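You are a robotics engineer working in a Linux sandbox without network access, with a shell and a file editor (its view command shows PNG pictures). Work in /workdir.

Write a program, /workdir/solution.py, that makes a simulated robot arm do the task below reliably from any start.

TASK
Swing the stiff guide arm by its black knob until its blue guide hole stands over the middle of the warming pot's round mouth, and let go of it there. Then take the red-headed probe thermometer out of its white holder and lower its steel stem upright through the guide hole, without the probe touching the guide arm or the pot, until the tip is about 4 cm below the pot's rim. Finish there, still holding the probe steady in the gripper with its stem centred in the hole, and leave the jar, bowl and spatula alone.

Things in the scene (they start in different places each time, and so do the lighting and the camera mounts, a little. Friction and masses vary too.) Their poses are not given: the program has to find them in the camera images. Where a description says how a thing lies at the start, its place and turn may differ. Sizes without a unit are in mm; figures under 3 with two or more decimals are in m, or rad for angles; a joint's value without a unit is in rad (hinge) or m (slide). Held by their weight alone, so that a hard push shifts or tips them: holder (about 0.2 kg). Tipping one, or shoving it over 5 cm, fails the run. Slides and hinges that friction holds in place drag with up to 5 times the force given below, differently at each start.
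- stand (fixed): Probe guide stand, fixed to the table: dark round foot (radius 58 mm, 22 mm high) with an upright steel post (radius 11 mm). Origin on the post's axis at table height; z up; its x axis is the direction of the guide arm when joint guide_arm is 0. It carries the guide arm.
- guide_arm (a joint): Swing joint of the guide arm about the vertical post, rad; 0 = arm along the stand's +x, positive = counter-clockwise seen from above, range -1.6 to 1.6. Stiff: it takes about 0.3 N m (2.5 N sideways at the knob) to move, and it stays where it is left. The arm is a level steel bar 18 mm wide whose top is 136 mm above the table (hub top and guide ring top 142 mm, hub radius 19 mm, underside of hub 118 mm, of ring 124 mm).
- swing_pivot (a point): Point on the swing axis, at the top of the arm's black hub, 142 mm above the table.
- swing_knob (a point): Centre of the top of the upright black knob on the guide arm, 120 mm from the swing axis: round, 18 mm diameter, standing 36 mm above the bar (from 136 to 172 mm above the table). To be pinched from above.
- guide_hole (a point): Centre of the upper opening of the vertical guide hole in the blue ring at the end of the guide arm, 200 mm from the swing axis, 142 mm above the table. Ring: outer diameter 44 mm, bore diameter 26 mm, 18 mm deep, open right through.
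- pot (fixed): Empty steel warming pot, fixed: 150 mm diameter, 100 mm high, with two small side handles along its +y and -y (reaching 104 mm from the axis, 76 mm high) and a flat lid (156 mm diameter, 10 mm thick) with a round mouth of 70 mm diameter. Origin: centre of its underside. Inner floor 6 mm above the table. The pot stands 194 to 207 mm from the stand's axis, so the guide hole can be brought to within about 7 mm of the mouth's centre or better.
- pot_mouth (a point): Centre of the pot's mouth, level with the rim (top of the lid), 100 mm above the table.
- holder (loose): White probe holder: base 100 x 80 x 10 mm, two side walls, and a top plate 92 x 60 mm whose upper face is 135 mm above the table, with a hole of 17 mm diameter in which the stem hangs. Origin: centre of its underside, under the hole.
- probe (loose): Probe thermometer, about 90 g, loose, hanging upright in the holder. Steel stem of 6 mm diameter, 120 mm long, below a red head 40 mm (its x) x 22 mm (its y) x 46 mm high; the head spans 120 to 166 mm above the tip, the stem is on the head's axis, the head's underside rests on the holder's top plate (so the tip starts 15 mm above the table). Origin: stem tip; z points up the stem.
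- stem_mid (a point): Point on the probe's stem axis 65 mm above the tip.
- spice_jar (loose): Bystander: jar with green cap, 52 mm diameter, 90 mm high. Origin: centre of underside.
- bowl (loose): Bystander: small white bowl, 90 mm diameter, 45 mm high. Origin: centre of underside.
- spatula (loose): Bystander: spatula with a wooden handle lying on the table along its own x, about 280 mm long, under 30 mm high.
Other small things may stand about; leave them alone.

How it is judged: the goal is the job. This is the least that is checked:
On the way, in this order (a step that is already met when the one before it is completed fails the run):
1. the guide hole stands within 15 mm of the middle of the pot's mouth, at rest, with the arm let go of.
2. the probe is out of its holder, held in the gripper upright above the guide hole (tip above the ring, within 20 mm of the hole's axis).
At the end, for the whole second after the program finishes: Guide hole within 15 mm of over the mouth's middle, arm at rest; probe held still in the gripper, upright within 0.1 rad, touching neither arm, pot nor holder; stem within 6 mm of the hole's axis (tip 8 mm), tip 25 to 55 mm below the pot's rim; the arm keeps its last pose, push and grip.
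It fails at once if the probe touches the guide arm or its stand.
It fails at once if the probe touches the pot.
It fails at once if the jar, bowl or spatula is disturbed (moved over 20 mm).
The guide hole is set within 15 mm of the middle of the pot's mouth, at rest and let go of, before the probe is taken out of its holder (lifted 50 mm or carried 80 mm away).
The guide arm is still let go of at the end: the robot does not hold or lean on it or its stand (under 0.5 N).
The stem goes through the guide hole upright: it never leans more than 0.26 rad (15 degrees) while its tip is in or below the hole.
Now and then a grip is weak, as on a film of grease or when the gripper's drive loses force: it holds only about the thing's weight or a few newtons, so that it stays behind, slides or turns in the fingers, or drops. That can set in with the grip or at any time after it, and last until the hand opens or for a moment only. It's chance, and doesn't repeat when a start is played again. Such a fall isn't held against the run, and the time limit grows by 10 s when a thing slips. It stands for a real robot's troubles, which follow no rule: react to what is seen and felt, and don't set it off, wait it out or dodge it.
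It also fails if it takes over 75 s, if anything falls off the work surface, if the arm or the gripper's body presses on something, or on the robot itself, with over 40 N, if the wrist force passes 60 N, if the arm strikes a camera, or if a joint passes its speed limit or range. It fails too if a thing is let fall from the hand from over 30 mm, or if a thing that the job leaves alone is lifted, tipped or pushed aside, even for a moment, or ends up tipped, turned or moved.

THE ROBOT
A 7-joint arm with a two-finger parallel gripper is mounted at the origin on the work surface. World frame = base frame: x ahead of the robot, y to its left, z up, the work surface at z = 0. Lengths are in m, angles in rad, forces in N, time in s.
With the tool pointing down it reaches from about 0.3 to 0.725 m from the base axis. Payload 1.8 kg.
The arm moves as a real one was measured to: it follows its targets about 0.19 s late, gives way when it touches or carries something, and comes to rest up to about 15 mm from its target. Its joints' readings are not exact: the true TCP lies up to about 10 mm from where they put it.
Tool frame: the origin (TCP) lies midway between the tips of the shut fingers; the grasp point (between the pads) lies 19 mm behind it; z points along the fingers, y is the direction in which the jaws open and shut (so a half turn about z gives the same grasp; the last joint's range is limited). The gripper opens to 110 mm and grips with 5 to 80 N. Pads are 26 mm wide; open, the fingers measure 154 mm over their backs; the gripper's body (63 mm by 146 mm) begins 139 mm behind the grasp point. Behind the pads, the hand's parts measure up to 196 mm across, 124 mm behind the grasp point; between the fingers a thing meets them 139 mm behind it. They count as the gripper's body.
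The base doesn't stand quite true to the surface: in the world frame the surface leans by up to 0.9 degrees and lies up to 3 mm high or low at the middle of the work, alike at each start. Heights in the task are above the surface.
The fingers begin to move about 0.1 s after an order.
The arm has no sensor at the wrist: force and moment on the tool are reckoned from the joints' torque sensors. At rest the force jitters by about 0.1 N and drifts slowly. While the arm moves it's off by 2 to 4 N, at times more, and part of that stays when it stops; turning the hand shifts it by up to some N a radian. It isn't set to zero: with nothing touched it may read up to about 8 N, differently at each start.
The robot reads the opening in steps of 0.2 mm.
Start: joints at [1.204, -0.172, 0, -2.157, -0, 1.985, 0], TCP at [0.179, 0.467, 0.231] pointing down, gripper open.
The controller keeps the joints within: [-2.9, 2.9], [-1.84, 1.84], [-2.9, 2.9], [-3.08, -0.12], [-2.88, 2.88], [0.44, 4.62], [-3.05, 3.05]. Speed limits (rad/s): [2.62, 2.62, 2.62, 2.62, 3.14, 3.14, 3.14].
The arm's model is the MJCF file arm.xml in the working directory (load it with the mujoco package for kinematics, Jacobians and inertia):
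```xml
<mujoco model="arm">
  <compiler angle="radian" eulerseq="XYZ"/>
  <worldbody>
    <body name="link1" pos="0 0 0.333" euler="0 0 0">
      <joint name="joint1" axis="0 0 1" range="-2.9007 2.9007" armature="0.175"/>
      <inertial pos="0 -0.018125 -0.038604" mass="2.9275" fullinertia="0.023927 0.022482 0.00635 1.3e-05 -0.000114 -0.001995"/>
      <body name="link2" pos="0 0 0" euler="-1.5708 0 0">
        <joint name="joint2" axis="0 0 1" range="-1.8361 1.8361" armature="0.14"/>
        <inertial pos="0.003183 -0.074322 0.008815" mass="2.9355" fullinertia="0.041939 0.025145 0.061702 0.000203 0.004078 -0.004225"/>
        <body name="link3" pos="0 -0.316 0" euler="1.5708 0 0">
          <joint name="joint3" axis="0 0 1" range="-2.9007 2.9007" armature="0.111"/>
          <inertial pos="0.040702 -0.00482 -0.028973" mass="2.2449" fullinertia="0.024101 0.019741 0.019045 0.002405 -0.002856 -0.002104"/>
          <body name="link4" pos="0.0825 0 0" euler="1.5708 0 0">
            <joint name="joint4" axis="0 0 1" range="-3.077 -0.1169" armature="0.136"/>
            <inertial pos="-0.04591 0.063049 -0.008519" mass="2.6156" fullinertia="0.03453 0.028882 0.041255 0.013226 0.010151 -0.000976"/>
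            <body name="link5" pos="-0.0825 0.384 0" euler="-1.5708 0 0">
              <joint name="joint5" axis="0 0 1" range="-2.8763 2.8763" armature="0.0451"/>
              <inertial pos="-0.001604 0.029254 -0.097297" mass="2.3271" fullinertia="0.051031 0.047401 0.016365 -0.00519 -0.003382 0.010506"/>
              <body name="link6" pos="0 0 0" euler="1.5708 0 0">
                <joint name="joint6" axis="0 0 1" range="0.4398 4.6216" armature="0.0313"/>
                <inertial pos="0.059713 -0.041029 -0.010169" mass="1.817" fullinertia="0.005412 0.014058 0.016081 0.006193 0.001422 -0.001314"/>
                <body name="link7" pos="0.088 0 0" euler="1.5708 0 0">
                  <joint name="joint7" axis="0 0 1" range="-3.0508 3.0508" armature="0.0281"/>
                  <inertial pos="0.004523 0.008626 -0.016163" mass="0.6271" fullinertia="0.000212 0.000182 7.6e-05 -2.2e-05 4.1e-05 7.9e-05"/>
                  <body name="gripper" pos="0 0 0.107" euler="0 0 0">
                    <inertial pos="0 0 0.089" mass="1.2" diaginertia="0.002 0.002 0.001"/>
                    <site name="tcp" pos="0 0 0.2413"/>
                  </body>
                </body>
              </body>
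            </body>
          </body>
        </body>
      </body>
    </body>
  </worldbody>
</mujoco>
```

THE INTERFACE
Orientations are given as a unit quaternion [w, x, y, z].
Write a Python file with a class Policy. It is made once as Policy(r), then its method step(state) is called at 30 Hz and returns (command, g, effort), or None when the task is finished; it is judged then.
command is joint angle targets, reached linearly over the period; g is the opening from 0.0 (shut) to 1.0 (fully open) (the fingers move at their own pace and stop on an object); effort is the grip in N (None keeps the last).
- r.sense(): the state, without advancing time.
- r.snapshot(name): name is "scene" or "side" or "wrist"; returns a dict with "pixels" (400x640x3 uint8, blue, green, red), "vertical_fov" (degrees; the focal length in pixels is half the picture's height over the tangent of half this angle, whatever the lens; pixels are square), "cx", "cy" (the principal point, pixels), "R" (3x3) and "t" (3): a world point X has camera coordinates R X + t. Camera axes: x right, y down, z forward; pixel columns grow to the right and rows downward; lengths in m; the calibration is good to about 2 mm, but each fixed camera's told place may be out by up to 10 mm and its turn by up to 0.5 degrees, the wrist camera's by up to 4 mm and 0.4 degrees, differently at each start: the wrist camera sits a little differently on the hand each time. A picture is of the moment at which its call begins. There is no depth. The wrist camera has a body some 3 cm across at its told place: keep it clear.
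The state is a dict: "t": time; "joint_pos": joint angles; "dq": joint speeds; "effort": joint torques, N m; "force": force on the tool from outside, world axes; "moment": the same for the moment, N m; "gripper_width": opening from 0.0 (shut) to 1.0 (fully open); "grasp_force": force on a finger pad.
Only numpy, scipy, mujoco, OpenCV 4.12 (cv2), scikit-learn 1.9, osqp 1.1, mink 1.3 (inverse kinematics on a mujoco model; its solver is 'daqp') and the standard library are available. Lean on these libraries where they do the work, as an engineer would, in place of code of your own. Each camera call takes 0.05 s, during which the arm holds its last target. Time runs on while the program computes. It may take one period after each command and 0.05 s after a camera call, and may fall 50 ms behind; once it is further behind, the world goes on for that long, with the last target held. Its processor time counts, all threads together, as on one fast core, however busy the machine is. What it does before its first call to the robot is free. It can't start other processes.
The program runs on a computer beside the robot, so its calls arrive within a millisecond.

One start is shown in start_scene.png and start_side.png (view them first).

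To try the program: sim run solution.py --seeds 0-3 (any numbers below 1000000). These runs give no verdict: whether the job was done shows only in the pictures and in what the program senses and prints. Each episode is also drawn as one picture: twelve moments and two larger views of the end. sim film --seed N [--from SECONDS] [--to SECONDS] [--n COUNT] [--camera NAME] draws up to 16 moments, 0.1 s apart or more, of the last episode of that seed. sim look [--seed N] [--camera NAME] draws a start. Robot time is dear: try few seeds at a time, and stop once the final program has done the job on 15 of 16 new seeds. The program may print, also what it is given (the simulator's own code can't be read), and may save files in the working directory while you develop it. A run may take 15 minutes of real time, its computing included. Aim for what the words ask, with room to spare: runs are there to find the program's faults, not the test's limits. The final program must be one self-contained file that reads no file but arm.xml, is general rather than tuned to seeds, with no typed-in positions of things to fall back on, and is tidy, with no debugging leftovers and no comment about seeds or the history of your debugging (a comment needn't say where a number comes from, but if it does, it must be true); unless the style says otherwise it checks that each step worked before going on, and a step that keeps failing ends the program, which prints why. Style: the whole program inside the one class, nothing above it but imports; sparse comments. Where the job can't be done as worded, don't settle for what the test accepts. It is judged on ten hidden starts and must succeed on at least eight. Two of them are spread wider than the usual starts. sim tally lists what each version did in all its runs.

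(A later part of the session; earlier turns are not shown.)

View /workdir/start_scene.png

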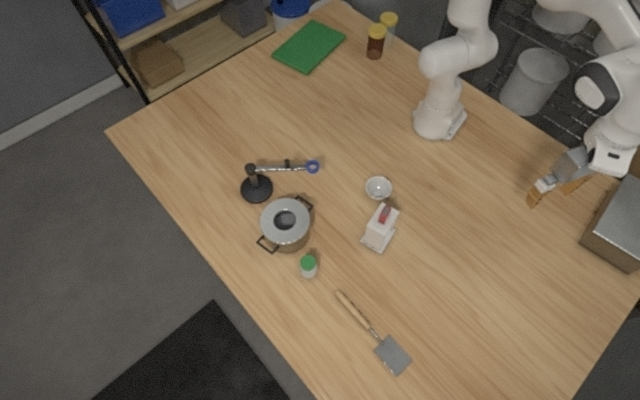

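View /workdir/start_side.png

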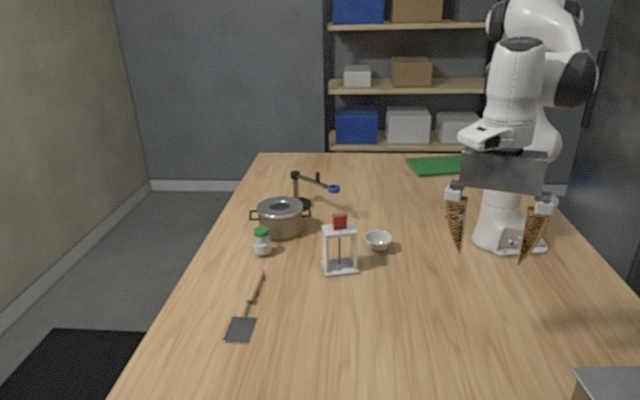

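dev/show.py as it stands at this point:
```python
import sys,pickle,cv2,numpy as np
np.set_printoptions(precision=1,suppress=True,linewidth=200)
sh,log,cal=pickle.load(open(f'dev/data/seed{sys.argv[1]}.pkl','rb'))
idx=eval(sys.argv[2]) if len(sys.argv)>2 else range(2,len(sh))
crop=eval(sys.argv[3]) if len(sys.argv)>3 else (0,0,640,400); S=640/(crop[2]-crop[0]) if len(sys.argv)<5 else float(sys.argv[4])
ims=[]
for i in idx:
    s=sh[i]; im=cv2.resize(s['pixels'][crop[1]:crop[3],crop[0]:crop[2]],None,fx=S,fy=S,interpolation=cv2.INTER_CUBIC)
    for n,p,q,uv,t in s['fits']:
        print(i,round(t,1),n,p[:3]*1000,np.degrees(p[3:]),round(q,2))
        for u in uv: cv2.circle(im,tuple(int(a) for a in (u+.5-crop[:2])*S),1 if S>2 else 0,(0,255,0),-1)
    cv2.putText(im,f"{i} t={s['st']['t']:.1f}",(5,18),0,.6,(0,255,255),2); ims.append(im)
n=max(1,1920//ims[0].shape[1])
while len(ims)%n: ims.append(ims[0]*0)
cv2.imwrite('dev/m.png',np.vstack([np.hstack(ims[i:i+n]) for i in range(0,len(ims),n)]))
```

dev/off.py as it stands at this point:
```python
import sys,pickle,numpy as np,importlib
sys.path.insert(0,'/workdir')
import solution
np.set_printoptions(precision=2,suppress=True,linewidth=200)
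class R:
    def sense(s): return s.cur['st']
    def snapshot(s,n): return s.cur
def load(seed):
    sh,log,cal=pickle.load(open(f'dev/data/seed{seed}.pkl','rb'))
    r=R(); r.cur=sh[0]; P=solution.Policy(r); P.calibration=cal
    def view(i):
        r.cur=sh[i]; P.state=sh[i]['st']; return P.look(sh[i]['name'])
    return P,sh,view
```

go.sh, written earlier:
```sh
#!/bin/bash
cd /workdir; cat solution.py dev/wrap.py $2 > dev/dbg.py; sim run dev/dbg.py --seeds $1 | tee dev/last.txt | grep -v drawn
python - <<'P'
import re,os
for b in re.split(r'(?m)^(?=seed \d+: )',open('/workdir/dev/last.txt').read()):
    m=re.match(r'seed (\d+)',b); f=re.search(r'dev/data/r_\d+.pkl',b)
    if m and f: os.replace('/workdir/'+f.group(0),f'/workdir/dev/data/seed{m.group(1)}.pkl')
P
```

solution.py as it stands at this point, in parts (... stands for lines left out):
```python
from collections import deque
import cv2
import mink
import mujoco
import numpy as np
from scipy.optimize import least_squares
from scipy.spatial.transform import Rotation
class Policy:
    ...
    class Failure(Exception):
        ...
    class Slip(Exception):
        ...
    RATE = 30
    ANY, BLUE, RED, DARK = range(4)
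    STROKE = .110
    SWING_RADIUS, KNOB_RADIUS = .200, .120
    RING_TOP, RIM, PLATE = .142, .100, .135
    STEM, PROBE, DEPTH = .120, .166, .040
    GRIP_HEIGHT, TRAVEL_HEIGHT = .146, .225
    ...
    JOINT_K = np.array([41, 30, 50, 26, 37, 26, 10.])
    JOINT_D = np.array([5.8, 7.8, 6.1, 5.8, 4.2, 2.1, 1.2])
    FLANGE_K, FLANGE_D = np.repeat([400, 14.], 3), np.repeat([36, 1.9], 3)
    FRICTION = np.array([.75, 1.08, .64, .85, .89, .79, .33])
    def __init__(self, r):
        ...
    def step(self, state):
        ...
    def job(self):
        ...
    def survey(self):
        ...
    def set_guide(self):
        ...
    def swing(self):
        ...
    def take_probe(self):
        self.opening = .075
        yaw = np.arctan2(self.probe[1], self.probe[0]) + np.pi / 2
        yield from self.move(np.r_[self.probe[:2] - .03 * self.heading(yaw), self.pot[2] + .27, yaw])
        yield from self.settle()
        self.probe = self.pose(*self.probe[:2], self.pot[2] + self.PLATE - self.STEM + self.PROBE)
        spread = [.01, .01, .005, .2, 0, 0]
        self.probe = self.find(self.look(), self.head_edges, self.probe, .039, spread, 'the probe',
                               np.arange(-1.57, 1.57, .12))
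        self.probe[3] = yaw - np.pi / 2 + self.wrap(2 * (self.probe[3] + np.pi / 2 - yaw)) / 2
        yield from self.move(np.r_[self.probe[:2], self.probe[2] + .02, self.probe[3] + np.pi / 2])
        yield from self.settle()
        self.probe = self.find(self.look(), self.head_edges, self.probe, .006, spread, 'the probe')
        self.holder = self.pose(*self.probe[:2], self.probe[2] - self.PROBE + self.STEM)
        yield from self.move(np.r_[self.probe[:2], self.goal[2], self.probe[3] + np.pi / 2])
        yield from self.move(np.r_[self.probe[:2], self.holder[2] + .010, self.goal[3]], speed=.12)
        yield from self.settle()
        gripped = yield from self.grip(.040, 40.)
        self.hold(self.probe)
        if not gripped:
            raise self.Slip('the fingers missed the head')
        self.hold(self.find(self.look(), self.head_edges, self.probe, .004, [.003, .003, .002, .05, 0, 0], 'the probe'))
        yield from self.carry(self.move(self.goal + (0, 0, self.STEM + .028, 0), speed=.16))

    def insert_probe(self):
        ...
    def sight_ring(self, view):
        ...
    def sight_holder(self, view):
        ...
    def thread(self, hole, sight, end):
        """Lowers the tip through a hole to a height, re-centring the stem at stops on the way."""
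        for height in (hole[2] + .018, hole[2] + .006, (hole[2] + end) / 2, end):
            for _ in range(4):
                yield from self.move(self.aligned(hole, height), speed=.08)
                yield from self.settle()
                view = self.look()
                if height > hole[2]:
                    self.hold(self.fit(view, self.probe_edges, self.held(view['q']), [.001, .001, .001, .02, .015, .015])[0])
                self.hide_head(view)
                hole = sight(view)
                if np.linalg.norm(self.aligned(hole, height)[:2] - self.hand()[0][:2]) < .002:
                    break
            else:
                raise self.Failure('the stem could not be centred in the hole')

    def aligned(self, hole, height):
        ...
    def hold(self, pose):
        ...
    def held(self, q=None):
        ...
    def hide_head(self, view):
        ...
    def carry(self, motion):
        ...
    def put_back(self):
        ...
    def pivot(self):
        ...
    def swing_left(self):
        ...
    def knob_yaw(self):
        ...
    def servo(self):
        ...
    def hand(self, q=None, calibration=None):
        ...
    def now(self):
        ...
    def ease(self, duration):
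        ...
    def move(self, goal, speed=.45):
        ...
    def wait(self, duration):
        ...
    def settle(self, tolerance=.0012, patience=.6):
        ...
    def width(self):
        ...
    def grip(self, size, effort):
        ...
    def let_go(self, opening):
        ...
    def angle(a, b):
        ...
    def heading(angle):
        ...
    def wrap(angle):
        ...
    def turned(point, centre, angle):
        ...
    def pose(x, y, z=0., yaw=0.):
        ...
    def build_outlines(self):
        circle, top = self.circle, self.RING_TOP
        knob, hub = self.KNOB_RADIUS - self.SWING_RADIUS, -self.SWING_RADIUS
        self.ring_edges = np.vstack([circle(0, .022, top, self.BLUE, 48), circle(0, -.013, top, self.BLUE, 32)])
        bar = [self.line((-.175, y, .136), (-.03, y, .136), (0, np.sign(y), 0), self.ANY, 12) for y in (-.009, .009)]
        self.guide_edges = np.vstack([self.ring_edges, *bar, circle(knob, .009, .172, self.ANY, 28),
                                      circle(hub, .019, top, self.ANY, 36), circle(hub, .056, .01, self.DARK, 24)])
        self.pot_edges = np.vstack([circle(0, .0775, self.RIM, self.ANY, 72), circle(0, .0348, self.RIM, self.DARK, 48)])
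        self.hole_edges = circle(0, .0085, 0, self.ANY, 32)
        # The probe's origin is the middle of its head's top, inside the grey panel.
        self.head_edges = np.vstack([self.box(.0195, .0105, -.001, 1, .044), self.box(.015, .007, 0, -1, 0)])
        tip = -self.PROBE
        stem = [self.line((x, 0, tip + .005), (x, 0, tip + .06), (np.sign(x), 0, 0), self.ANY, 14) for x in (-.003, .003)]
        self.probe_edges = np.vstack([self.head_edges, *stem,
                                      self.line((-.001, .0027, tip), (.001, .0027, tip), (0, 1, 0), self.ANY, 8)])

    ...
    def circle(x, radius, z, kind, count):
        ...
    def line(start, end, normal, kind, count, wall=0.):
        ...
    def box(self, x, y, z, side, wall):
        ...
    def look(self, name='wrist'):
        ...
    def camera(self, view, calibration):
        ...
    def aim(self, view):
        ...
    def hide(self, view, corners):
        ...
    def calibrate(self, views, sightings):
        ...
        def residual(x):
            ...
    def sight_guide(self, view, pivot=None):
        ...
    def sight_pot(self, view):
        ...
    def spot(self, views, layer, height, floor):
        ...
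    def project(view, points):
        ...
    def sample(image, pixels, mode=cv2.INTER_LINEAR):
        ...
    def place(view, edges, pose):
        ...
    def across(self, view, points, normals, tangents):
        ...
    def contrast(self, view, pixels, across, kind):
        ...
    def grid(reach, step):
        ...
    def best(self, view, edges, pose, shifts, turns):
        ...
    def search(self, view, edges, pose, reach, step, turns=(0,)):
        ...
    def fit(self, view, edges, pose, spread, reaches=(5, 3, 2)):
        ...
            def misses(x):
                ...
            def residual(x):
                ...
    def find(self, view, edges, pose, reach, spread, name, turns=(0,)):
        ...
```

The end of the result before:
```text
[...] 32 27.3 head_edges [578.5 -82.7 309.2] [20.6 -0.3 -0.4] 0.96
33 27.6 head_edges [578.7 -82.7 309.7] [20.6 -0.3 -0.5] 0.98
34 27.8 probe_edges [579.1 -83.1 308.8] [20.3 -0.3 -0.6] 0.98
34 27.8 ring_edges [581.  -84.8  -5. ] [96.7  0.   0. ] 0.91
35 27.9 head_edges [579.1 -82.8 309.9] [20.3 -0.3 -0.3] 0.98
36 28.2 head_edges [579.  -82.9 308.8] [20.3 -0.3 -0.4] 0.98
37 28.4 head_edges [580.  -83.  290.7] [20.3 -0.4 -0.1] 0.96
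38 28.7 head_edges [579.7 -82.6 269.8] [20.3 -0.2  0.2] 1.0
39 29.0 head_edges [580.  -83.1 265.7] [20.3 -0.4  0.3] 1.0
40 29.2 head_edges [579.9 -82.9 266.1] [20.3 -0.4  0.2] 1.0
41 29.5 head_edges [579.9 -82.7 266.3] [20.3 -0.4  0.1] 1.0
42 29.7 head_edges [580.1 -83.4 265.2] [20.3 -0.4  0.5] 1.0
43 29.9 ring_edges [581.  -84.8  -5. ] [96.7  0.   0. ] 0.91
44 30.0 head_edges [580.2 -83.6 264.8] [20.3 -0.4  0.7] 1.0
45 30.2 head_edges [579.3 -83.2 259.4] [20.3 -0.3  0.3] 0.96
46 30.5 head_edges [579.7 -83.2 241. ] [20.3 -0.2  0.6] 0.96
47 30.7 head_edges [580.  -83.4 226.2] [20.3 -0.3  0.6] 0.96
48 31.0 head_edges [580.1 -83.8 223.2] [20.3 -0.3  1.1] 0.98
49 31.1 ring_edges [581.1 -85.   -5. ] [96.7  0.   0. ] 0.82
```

```bash
cd /workdir; python dev/show.py 1 '[10,14,25,30,34,43,49,50,len(sh)-1]' '(200,70,420,330)' 2.9 >/dev/null; cat dev/last.txt | grep drawn
```

View /workdir/dev/m.png

```text
seed 0 drawn, picture: /workdir/pics/film_12_0.png
seed 1 drawn, picture: /workdir/pics/film_12_1.png
Traceback (most recent call last):
  File "/workdir/dev/show.py", line 8, in <module>
    s=sh[i]; im=cv2.resize(s['pixels'][crop[1]:crop[3],crop[0]:crop[2]],None,fx=S,fy=S,interpolation=cv2.INTER_CUBIC)
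      ~~^^^
IndexError: list index out of range
```

```text
read_image /workdir/dev/m.png failed: ret.returncode=1, ret.stderr=b'convert: the picture is 1920x6400 pixels; each side may be at most 4096\n'
```

```bash
cd /workdir; python dev/show.py 1 '[10,14,25,30,34,43,49,48,len(sh)-1]' '(200,70,420,330)' 2.6 >/dev/null
```

View /workdir/dev/m.png

View /workdir/pics/film_12_1.png

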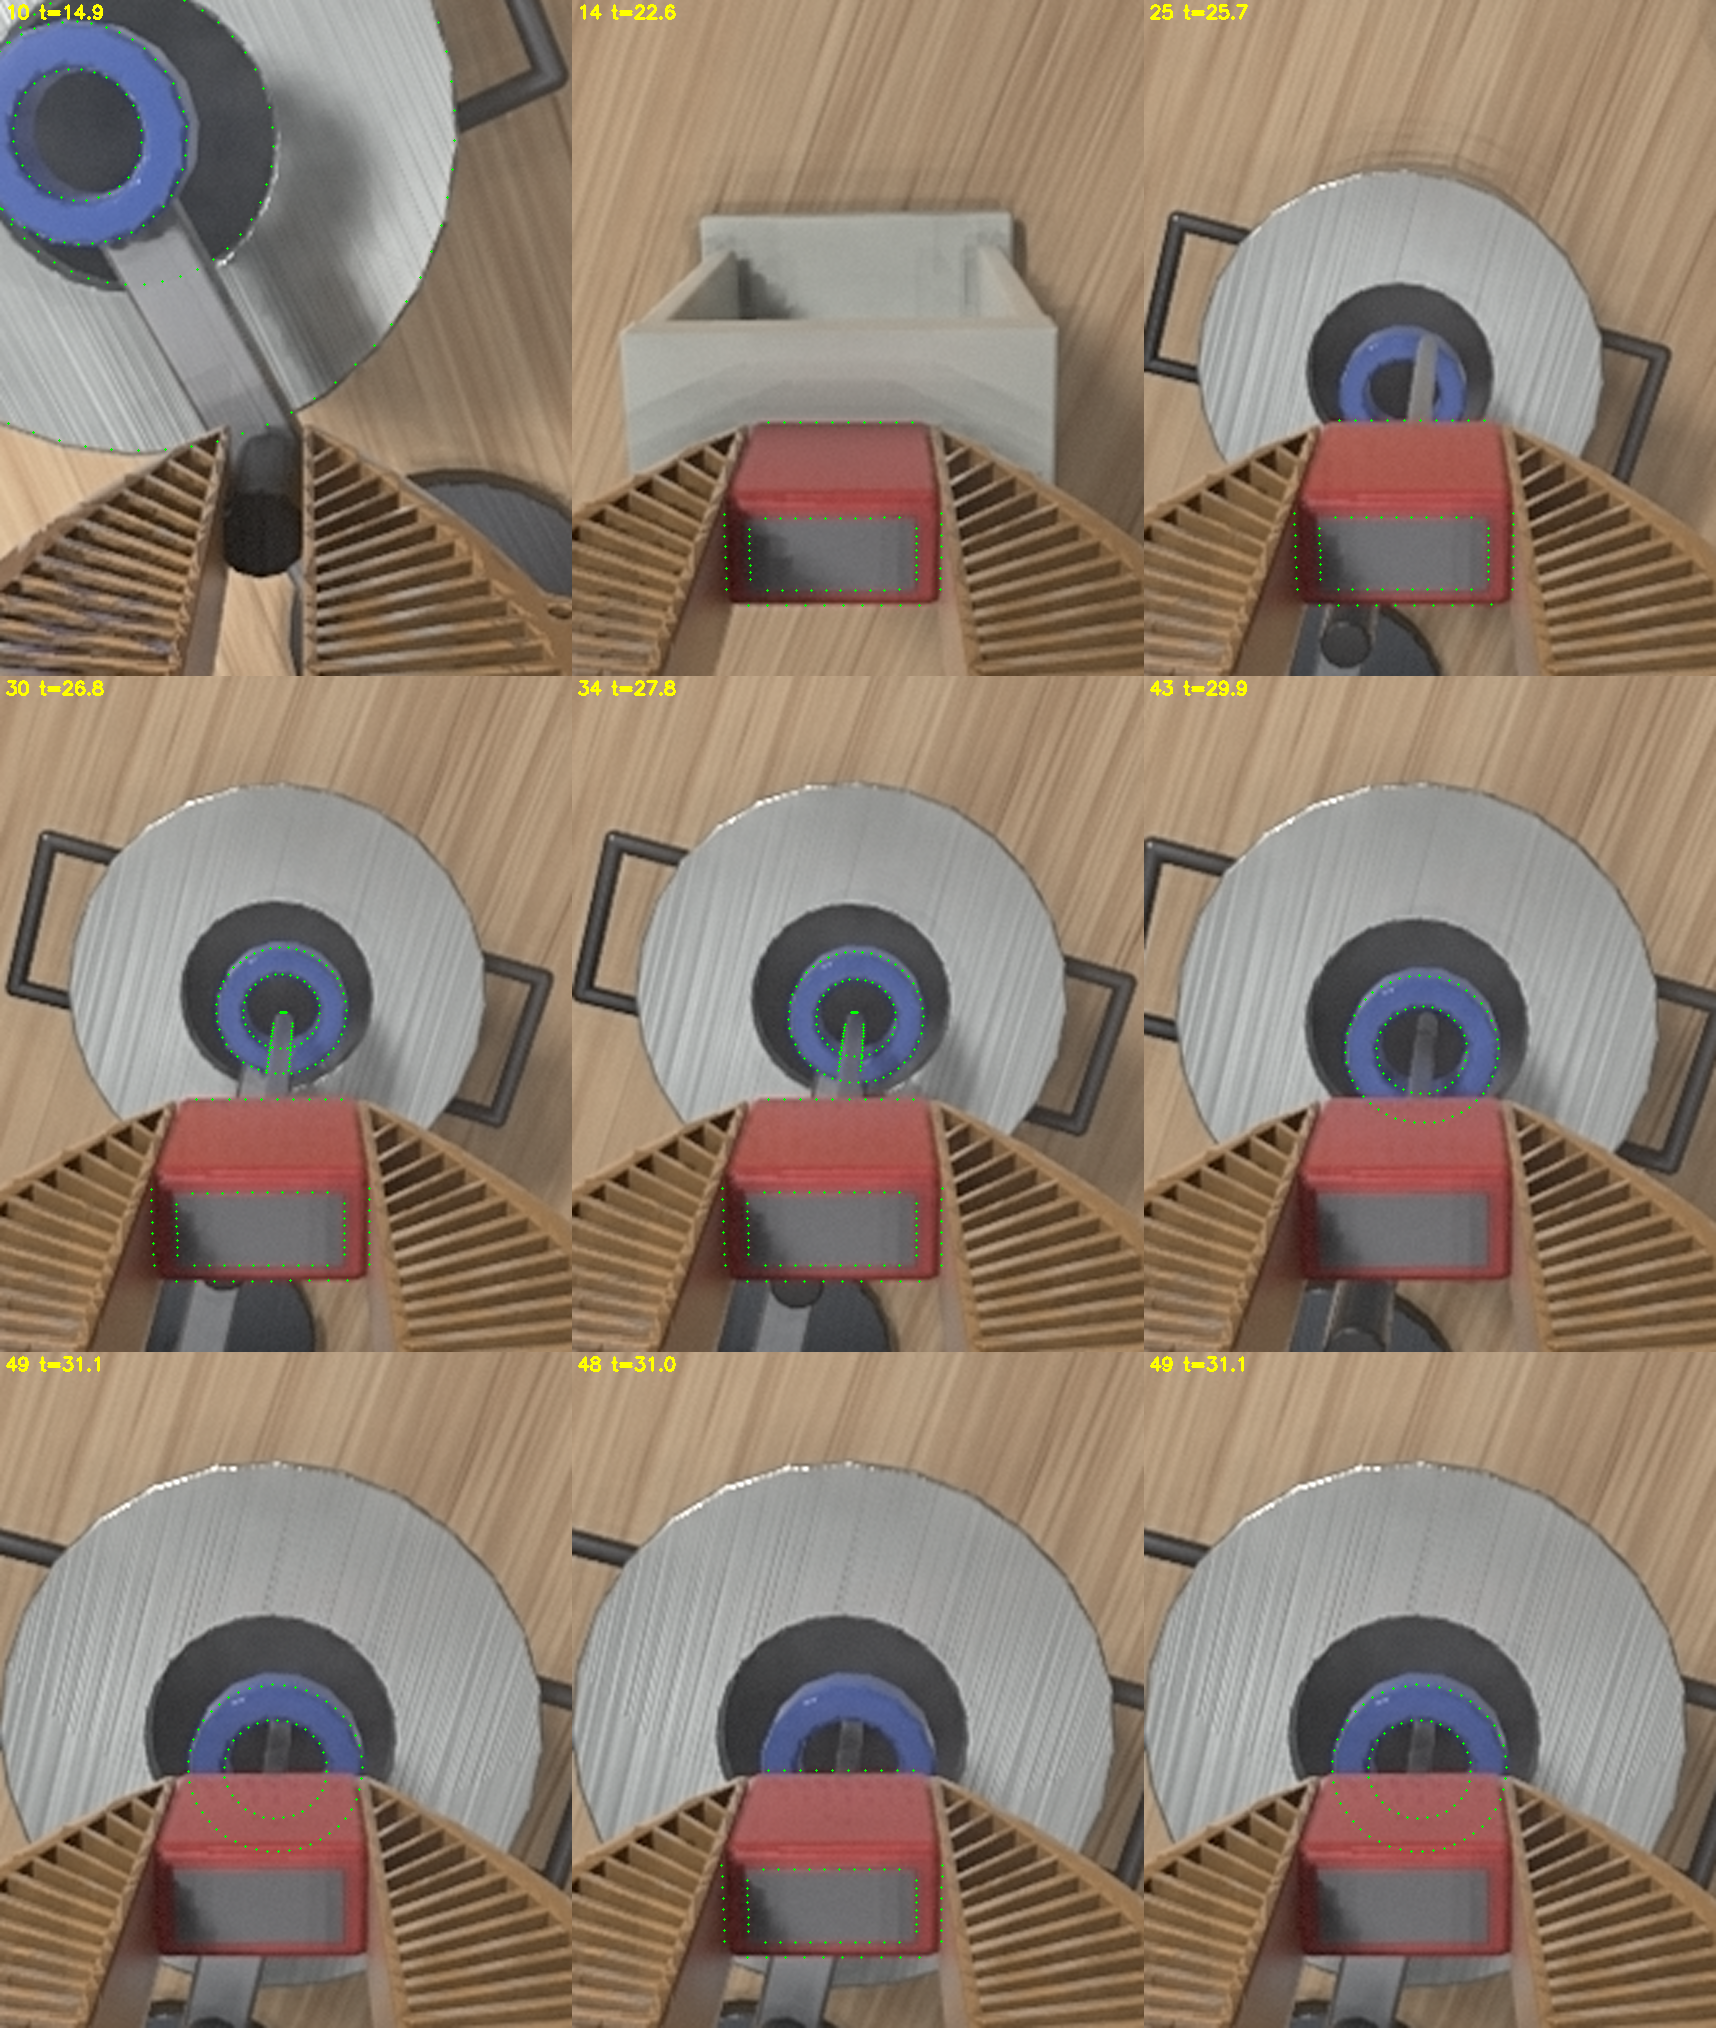

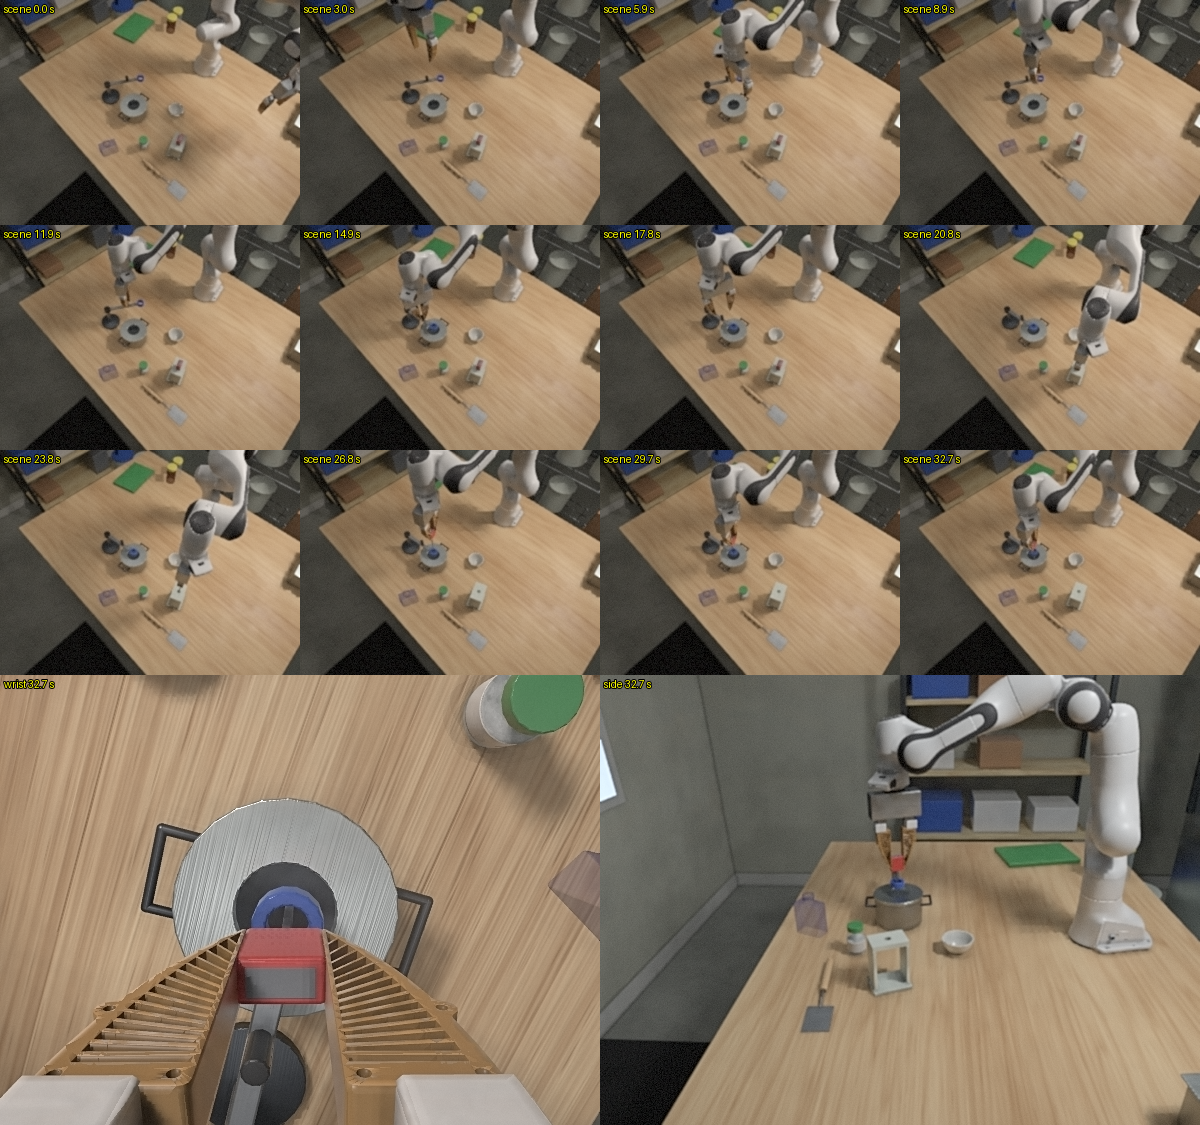

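```bash
cd /workdir; python - <<'E'
import sys; sys.path.insert(0,'dev')
from off import *
import glob
for f in sorted(glob.glob('dev/data/e3_*')):
    sh,log,g,p=pickle.load(open(f,'rb'))
    r=R(); r.cur=sh[0]; P=solution.Policy(r)
    for rad,kind in ((.078,0),(.035,3)):
        E=P.circle(0,rad,.1,kind,96); zs=[];ds=[]
        for i in (6,5,8,7):
            r.cur=sh[i]; v=P.look(); p0=P.find(v,P.pot_edges,p,.03,[.01,.01,.01,0,0,0],'')
            q,s=P.fit(v,E,p0,[.01,.01,.03,0,0,0]); zs.append(q[2]); ds.append(v['eye'][2]-.1)
            print(rad,q[:3]*1000,round(s,2),round(ds[-1],3))
        k=np.polyfit(ds,zs,1); print('  r_eff',rad*(1+k[0])*1000,'z0',k[1]*1000)
E
```

```bash
cd /workdir; dev/go.sh 2-7
```

```text
0.078 [ 659.68 -143.68   -2.02] 0.97 0.342
0.078 [ 659.54 -146.49   -2.58] 0.97 0.441
0.078 [ 659.45 -146.54   -2.72] 1.0 0.443
0.078 [ 659.32 -148.83   -2.84] 0.98 0.54
  r_eff 77.67643599429046 z0 -0.7104627592313189
0.035 [ 659.75 -143.42    5.44] 1.0 0.342
0.035 [ 659.5  -146.27    3.19] 1.0 0.441
0.035 [ 659.53 -146.29    3.1 ] 1.0 0.443
0.035 [ 659.41 -148.56    2.33] 1.0 0.54
  r_eff 34.45035076949003 z0 10.449394307883175
0.078 [ 597.43 -137.56   -2.37] 0.93 0.342
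0.078 [ 597.35 -140.66   -3.04] 0.98 0.441
0.078 [ 597.49 -140.58   -2.9 ] 0.98 0.443
0.078 [ 597.38 -143.26   -4.07] 0.96 0.541
  r_eff 77.329729865137 z0 0.7007368955101757
0.035 [ 597.45 -137.16    3.66] 1.0 0.342
0.035 [ 597.36 -140.23   -0.11] 0.99 0.441
0.035 [ 597.4  -140.21    0.69] 1.0 0.443
0.035 [ 597.39 -142.85   -1.58] 1.0 0.541
  r_eff 34.07584163303801 z0 12.325620435123593
0.078 [677.75  -3.02   3.62] 0.97 0.342
0.078 [678.12  -5.54   2.47] 0.98 0.441
0.078 [678.14  -5.58   2.61] 0.99 0.443
0.078 [678.39  -7.54   1.31] 0.98 0.54
  r_eff 77.09134215499492 z0 7.648673222575799
0.035 [677.93  -2.48  11.91] 1.0 0.342
0.035 [678.33  -5.03   9.83] 0.98 0.441
0.035 [678.29  -5.08   9.47] 0.98 0.443
0.035 [678.57  -7.03   8.22] 1.0 0.54
  r_eff 34.34682055266536 z0 18.102780269021327
```

```text
seed 2: ran (30.88 s, 0.18 s of it while the program computed)
  peaks (forces smoothed over 0.04 s; joint_speed as a share of its limit): {'wrist_N': 8.29, 'joint_speed': 0.57}
  printed:
    dev/data/r_1799213766207491.pkl cal [ 0.   0.9  0.2 -5.9 14.3 -9.  -2.4  0.6  0.2  0.   3.2  2.9 -0.7]
seed 3: ran (32.19 s, 0.24 s of it while the program computed)
  peaks (forces smoothed over 0.04 s; joint_speed as a share of its limit): {'wrist_N': 6.03, 'joint_speed': 0.55}
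  printed:
    dev/data/r_1799213759990338.pkl cal [ 0.   1.   1.5 -4.8 12.7 -5.2 -1.8 -0.8  1.4  0.   1.   0.9 -0.9]
seed 4: ran (33.31 s, 0.11 s of it while the program computed)
  peaks (forces smoothed over 0.04 s; joint_speed as a share of its limit): {'wrist_N': 8.16, 'joint_speed': 0.55}
  printed:
    dev/data/r_1799213762479444.pkl cal [-0.   1.6  2.3 -4.3 14.7 -4.2 -1.9 -1.2  1.2  0.   1.9  0.7 -0.9]
seed 5: ran (33.05 s, 0.12 s of it while the program computed)
  peaks (forces smoothed over 0.04 s; joint_speed as a share of its limit): {'wrist_N': 5.07, 'joint_speed': 0.55}
  printed:
    dev/data/r_1799213760665550.pkl cal [-0.   2.1  1.  -5.1 14.2 -5.  -2.3 -2.5  0.6 -0.   3.2 -2.2 -0.8]
seed 6: ran (31.77 s, 0.15 s of it while the program computed)
  peaks (forces smoothed over 0.04 s; joint_speed as a share of its limit): {'wrist_N': 7.13, 'joint_speed': 0.57}
  printed:
    dev/data/r_1799213789913766.pkl cal [-0.   1.   3.1 -5.8 12.4 -4.9 -1.2 -0.4  0.5 -0.   2.2  1.4 -0.5]
seed 7: ran (30.41 s, 0.16 s of it while the program computed)
  peaks (forces smoothed over 0.04 s; joint_speed as a share of its limit): {'wrist_N': 5.97, 'joint_speed': 0.59}
  printed:
    dev/data/r_1799213788742774.pkl cal [-0.   1.4  3.  -5.6 16.  -4.7 -1.5 -0.4  1.3  0.   1.5  2.5 -0.8]
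6 run
```

```bash
cd /workdir; cat > dev/sum.py <<'E'
import sys,pickle,cv2,numpy as np
from scipy.spatial.transform import Rotation as Rot
np.set_printoptions(precision=1,suppress=True,linewidth=200)
ims=[]
for sd in eval(sys.argv[1]):
    sh,log,cal=pickle.load(open(f'dev/data/seed{sd}.pkl','rb'))
    F=[f for s in sh for f in s['fits']]
    last=lambda n:[f for f in F if f[0]==n][-1][1]
    mn={n:round(min(f[2] for f in F if f[0]==n),2) for n in set(f[0] for f in F)}
    gf=np.array([l[0]['grasp_force'] for l in log]); w=np.array([l[0]['gripper_width']*110 for l in log]); o=np.array([l[3] for l in log])
    shut=np.array([o[max(0,i-18):i+1].max()==0 for i in range(len(o))])
    try:
        ring,pot,h,pr=last('ring_edges'),last('pot_edges'),last('head_edges'),last('probe_edges')
        up=Rot.from_euler('ZYX',pr[3:]).as_matrix()[:,2]; tip=h[:3]-.166*up; at=tip+up*(ring[2]+.142-tip[2])
        h0=[f for f in F if f[0]=='head_edges'][1][1]
        print(sd,'T %.1f'%log[-1][0]['t'],'ring-pot',(ring-pot)[:2]*1000,'stem',(at-ring)[:2]*1000,'tip',(tip-ring)[:2]*1000,'depth %.1f'%((pot[2]+.1-tip[2])*1000),'tilt %.3f'%np.arccos(up[2]),'potz %.1f headz %.1f'%(pot[2]*1000,(h0[2]-.181)*1000),'gf',gf[shut].min().round(1),{k[:-6]:float(v) for k,v in sorted(mn.items())})
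    except IndexError: print(sd,'incomplete',mn)
    im=cv2.resize([s for s in sh if s['name']=='wrist'][-1]['pixels'][150:290,240:380],(400,400),interpolation=cv2.INTER_CUBIC); cv2.putText(im,str(sd),(5,25),0,.8,(0,255,255),2); ims.append(im)
while len(ims)%4: ims.append(ims[0]*0)
cv2.imwrite('dev/m.png',np.vstack([np.hstack(ims[i:i+4]) for i in range(0,len(ims),4)]))
E
python dev/sum.py 'range(8)'
```

View /workdir/dev/m.png

```text
Traceback (most recent call last):
  File "/workdir/dev/sum.py", line 16, in <module>
    print(sd,'T %.1f'%log[-1][0]['t'],'ring-pot',(ring-pot)[:2]*1000,'stem',(at-ring)[:2]*1000,'tip',(tip-ring)[:2]*1000,'depth %.1f'%((pot[2]+.1-tip[2])*1000),'tilt %.3f'%np.arccos(up[2]),'potz %.1f headz %.1f'%(pot[2]*1000,(h0[2]-.181)*1000),'gf',gf[shut].min().round(1),{k[:-6]:float(v) for k,v in sorted(mn.items())})
                                                                             ~~^~~~~
ValueError: operands could not be broadcast together with shapes (3,) (6,)
```

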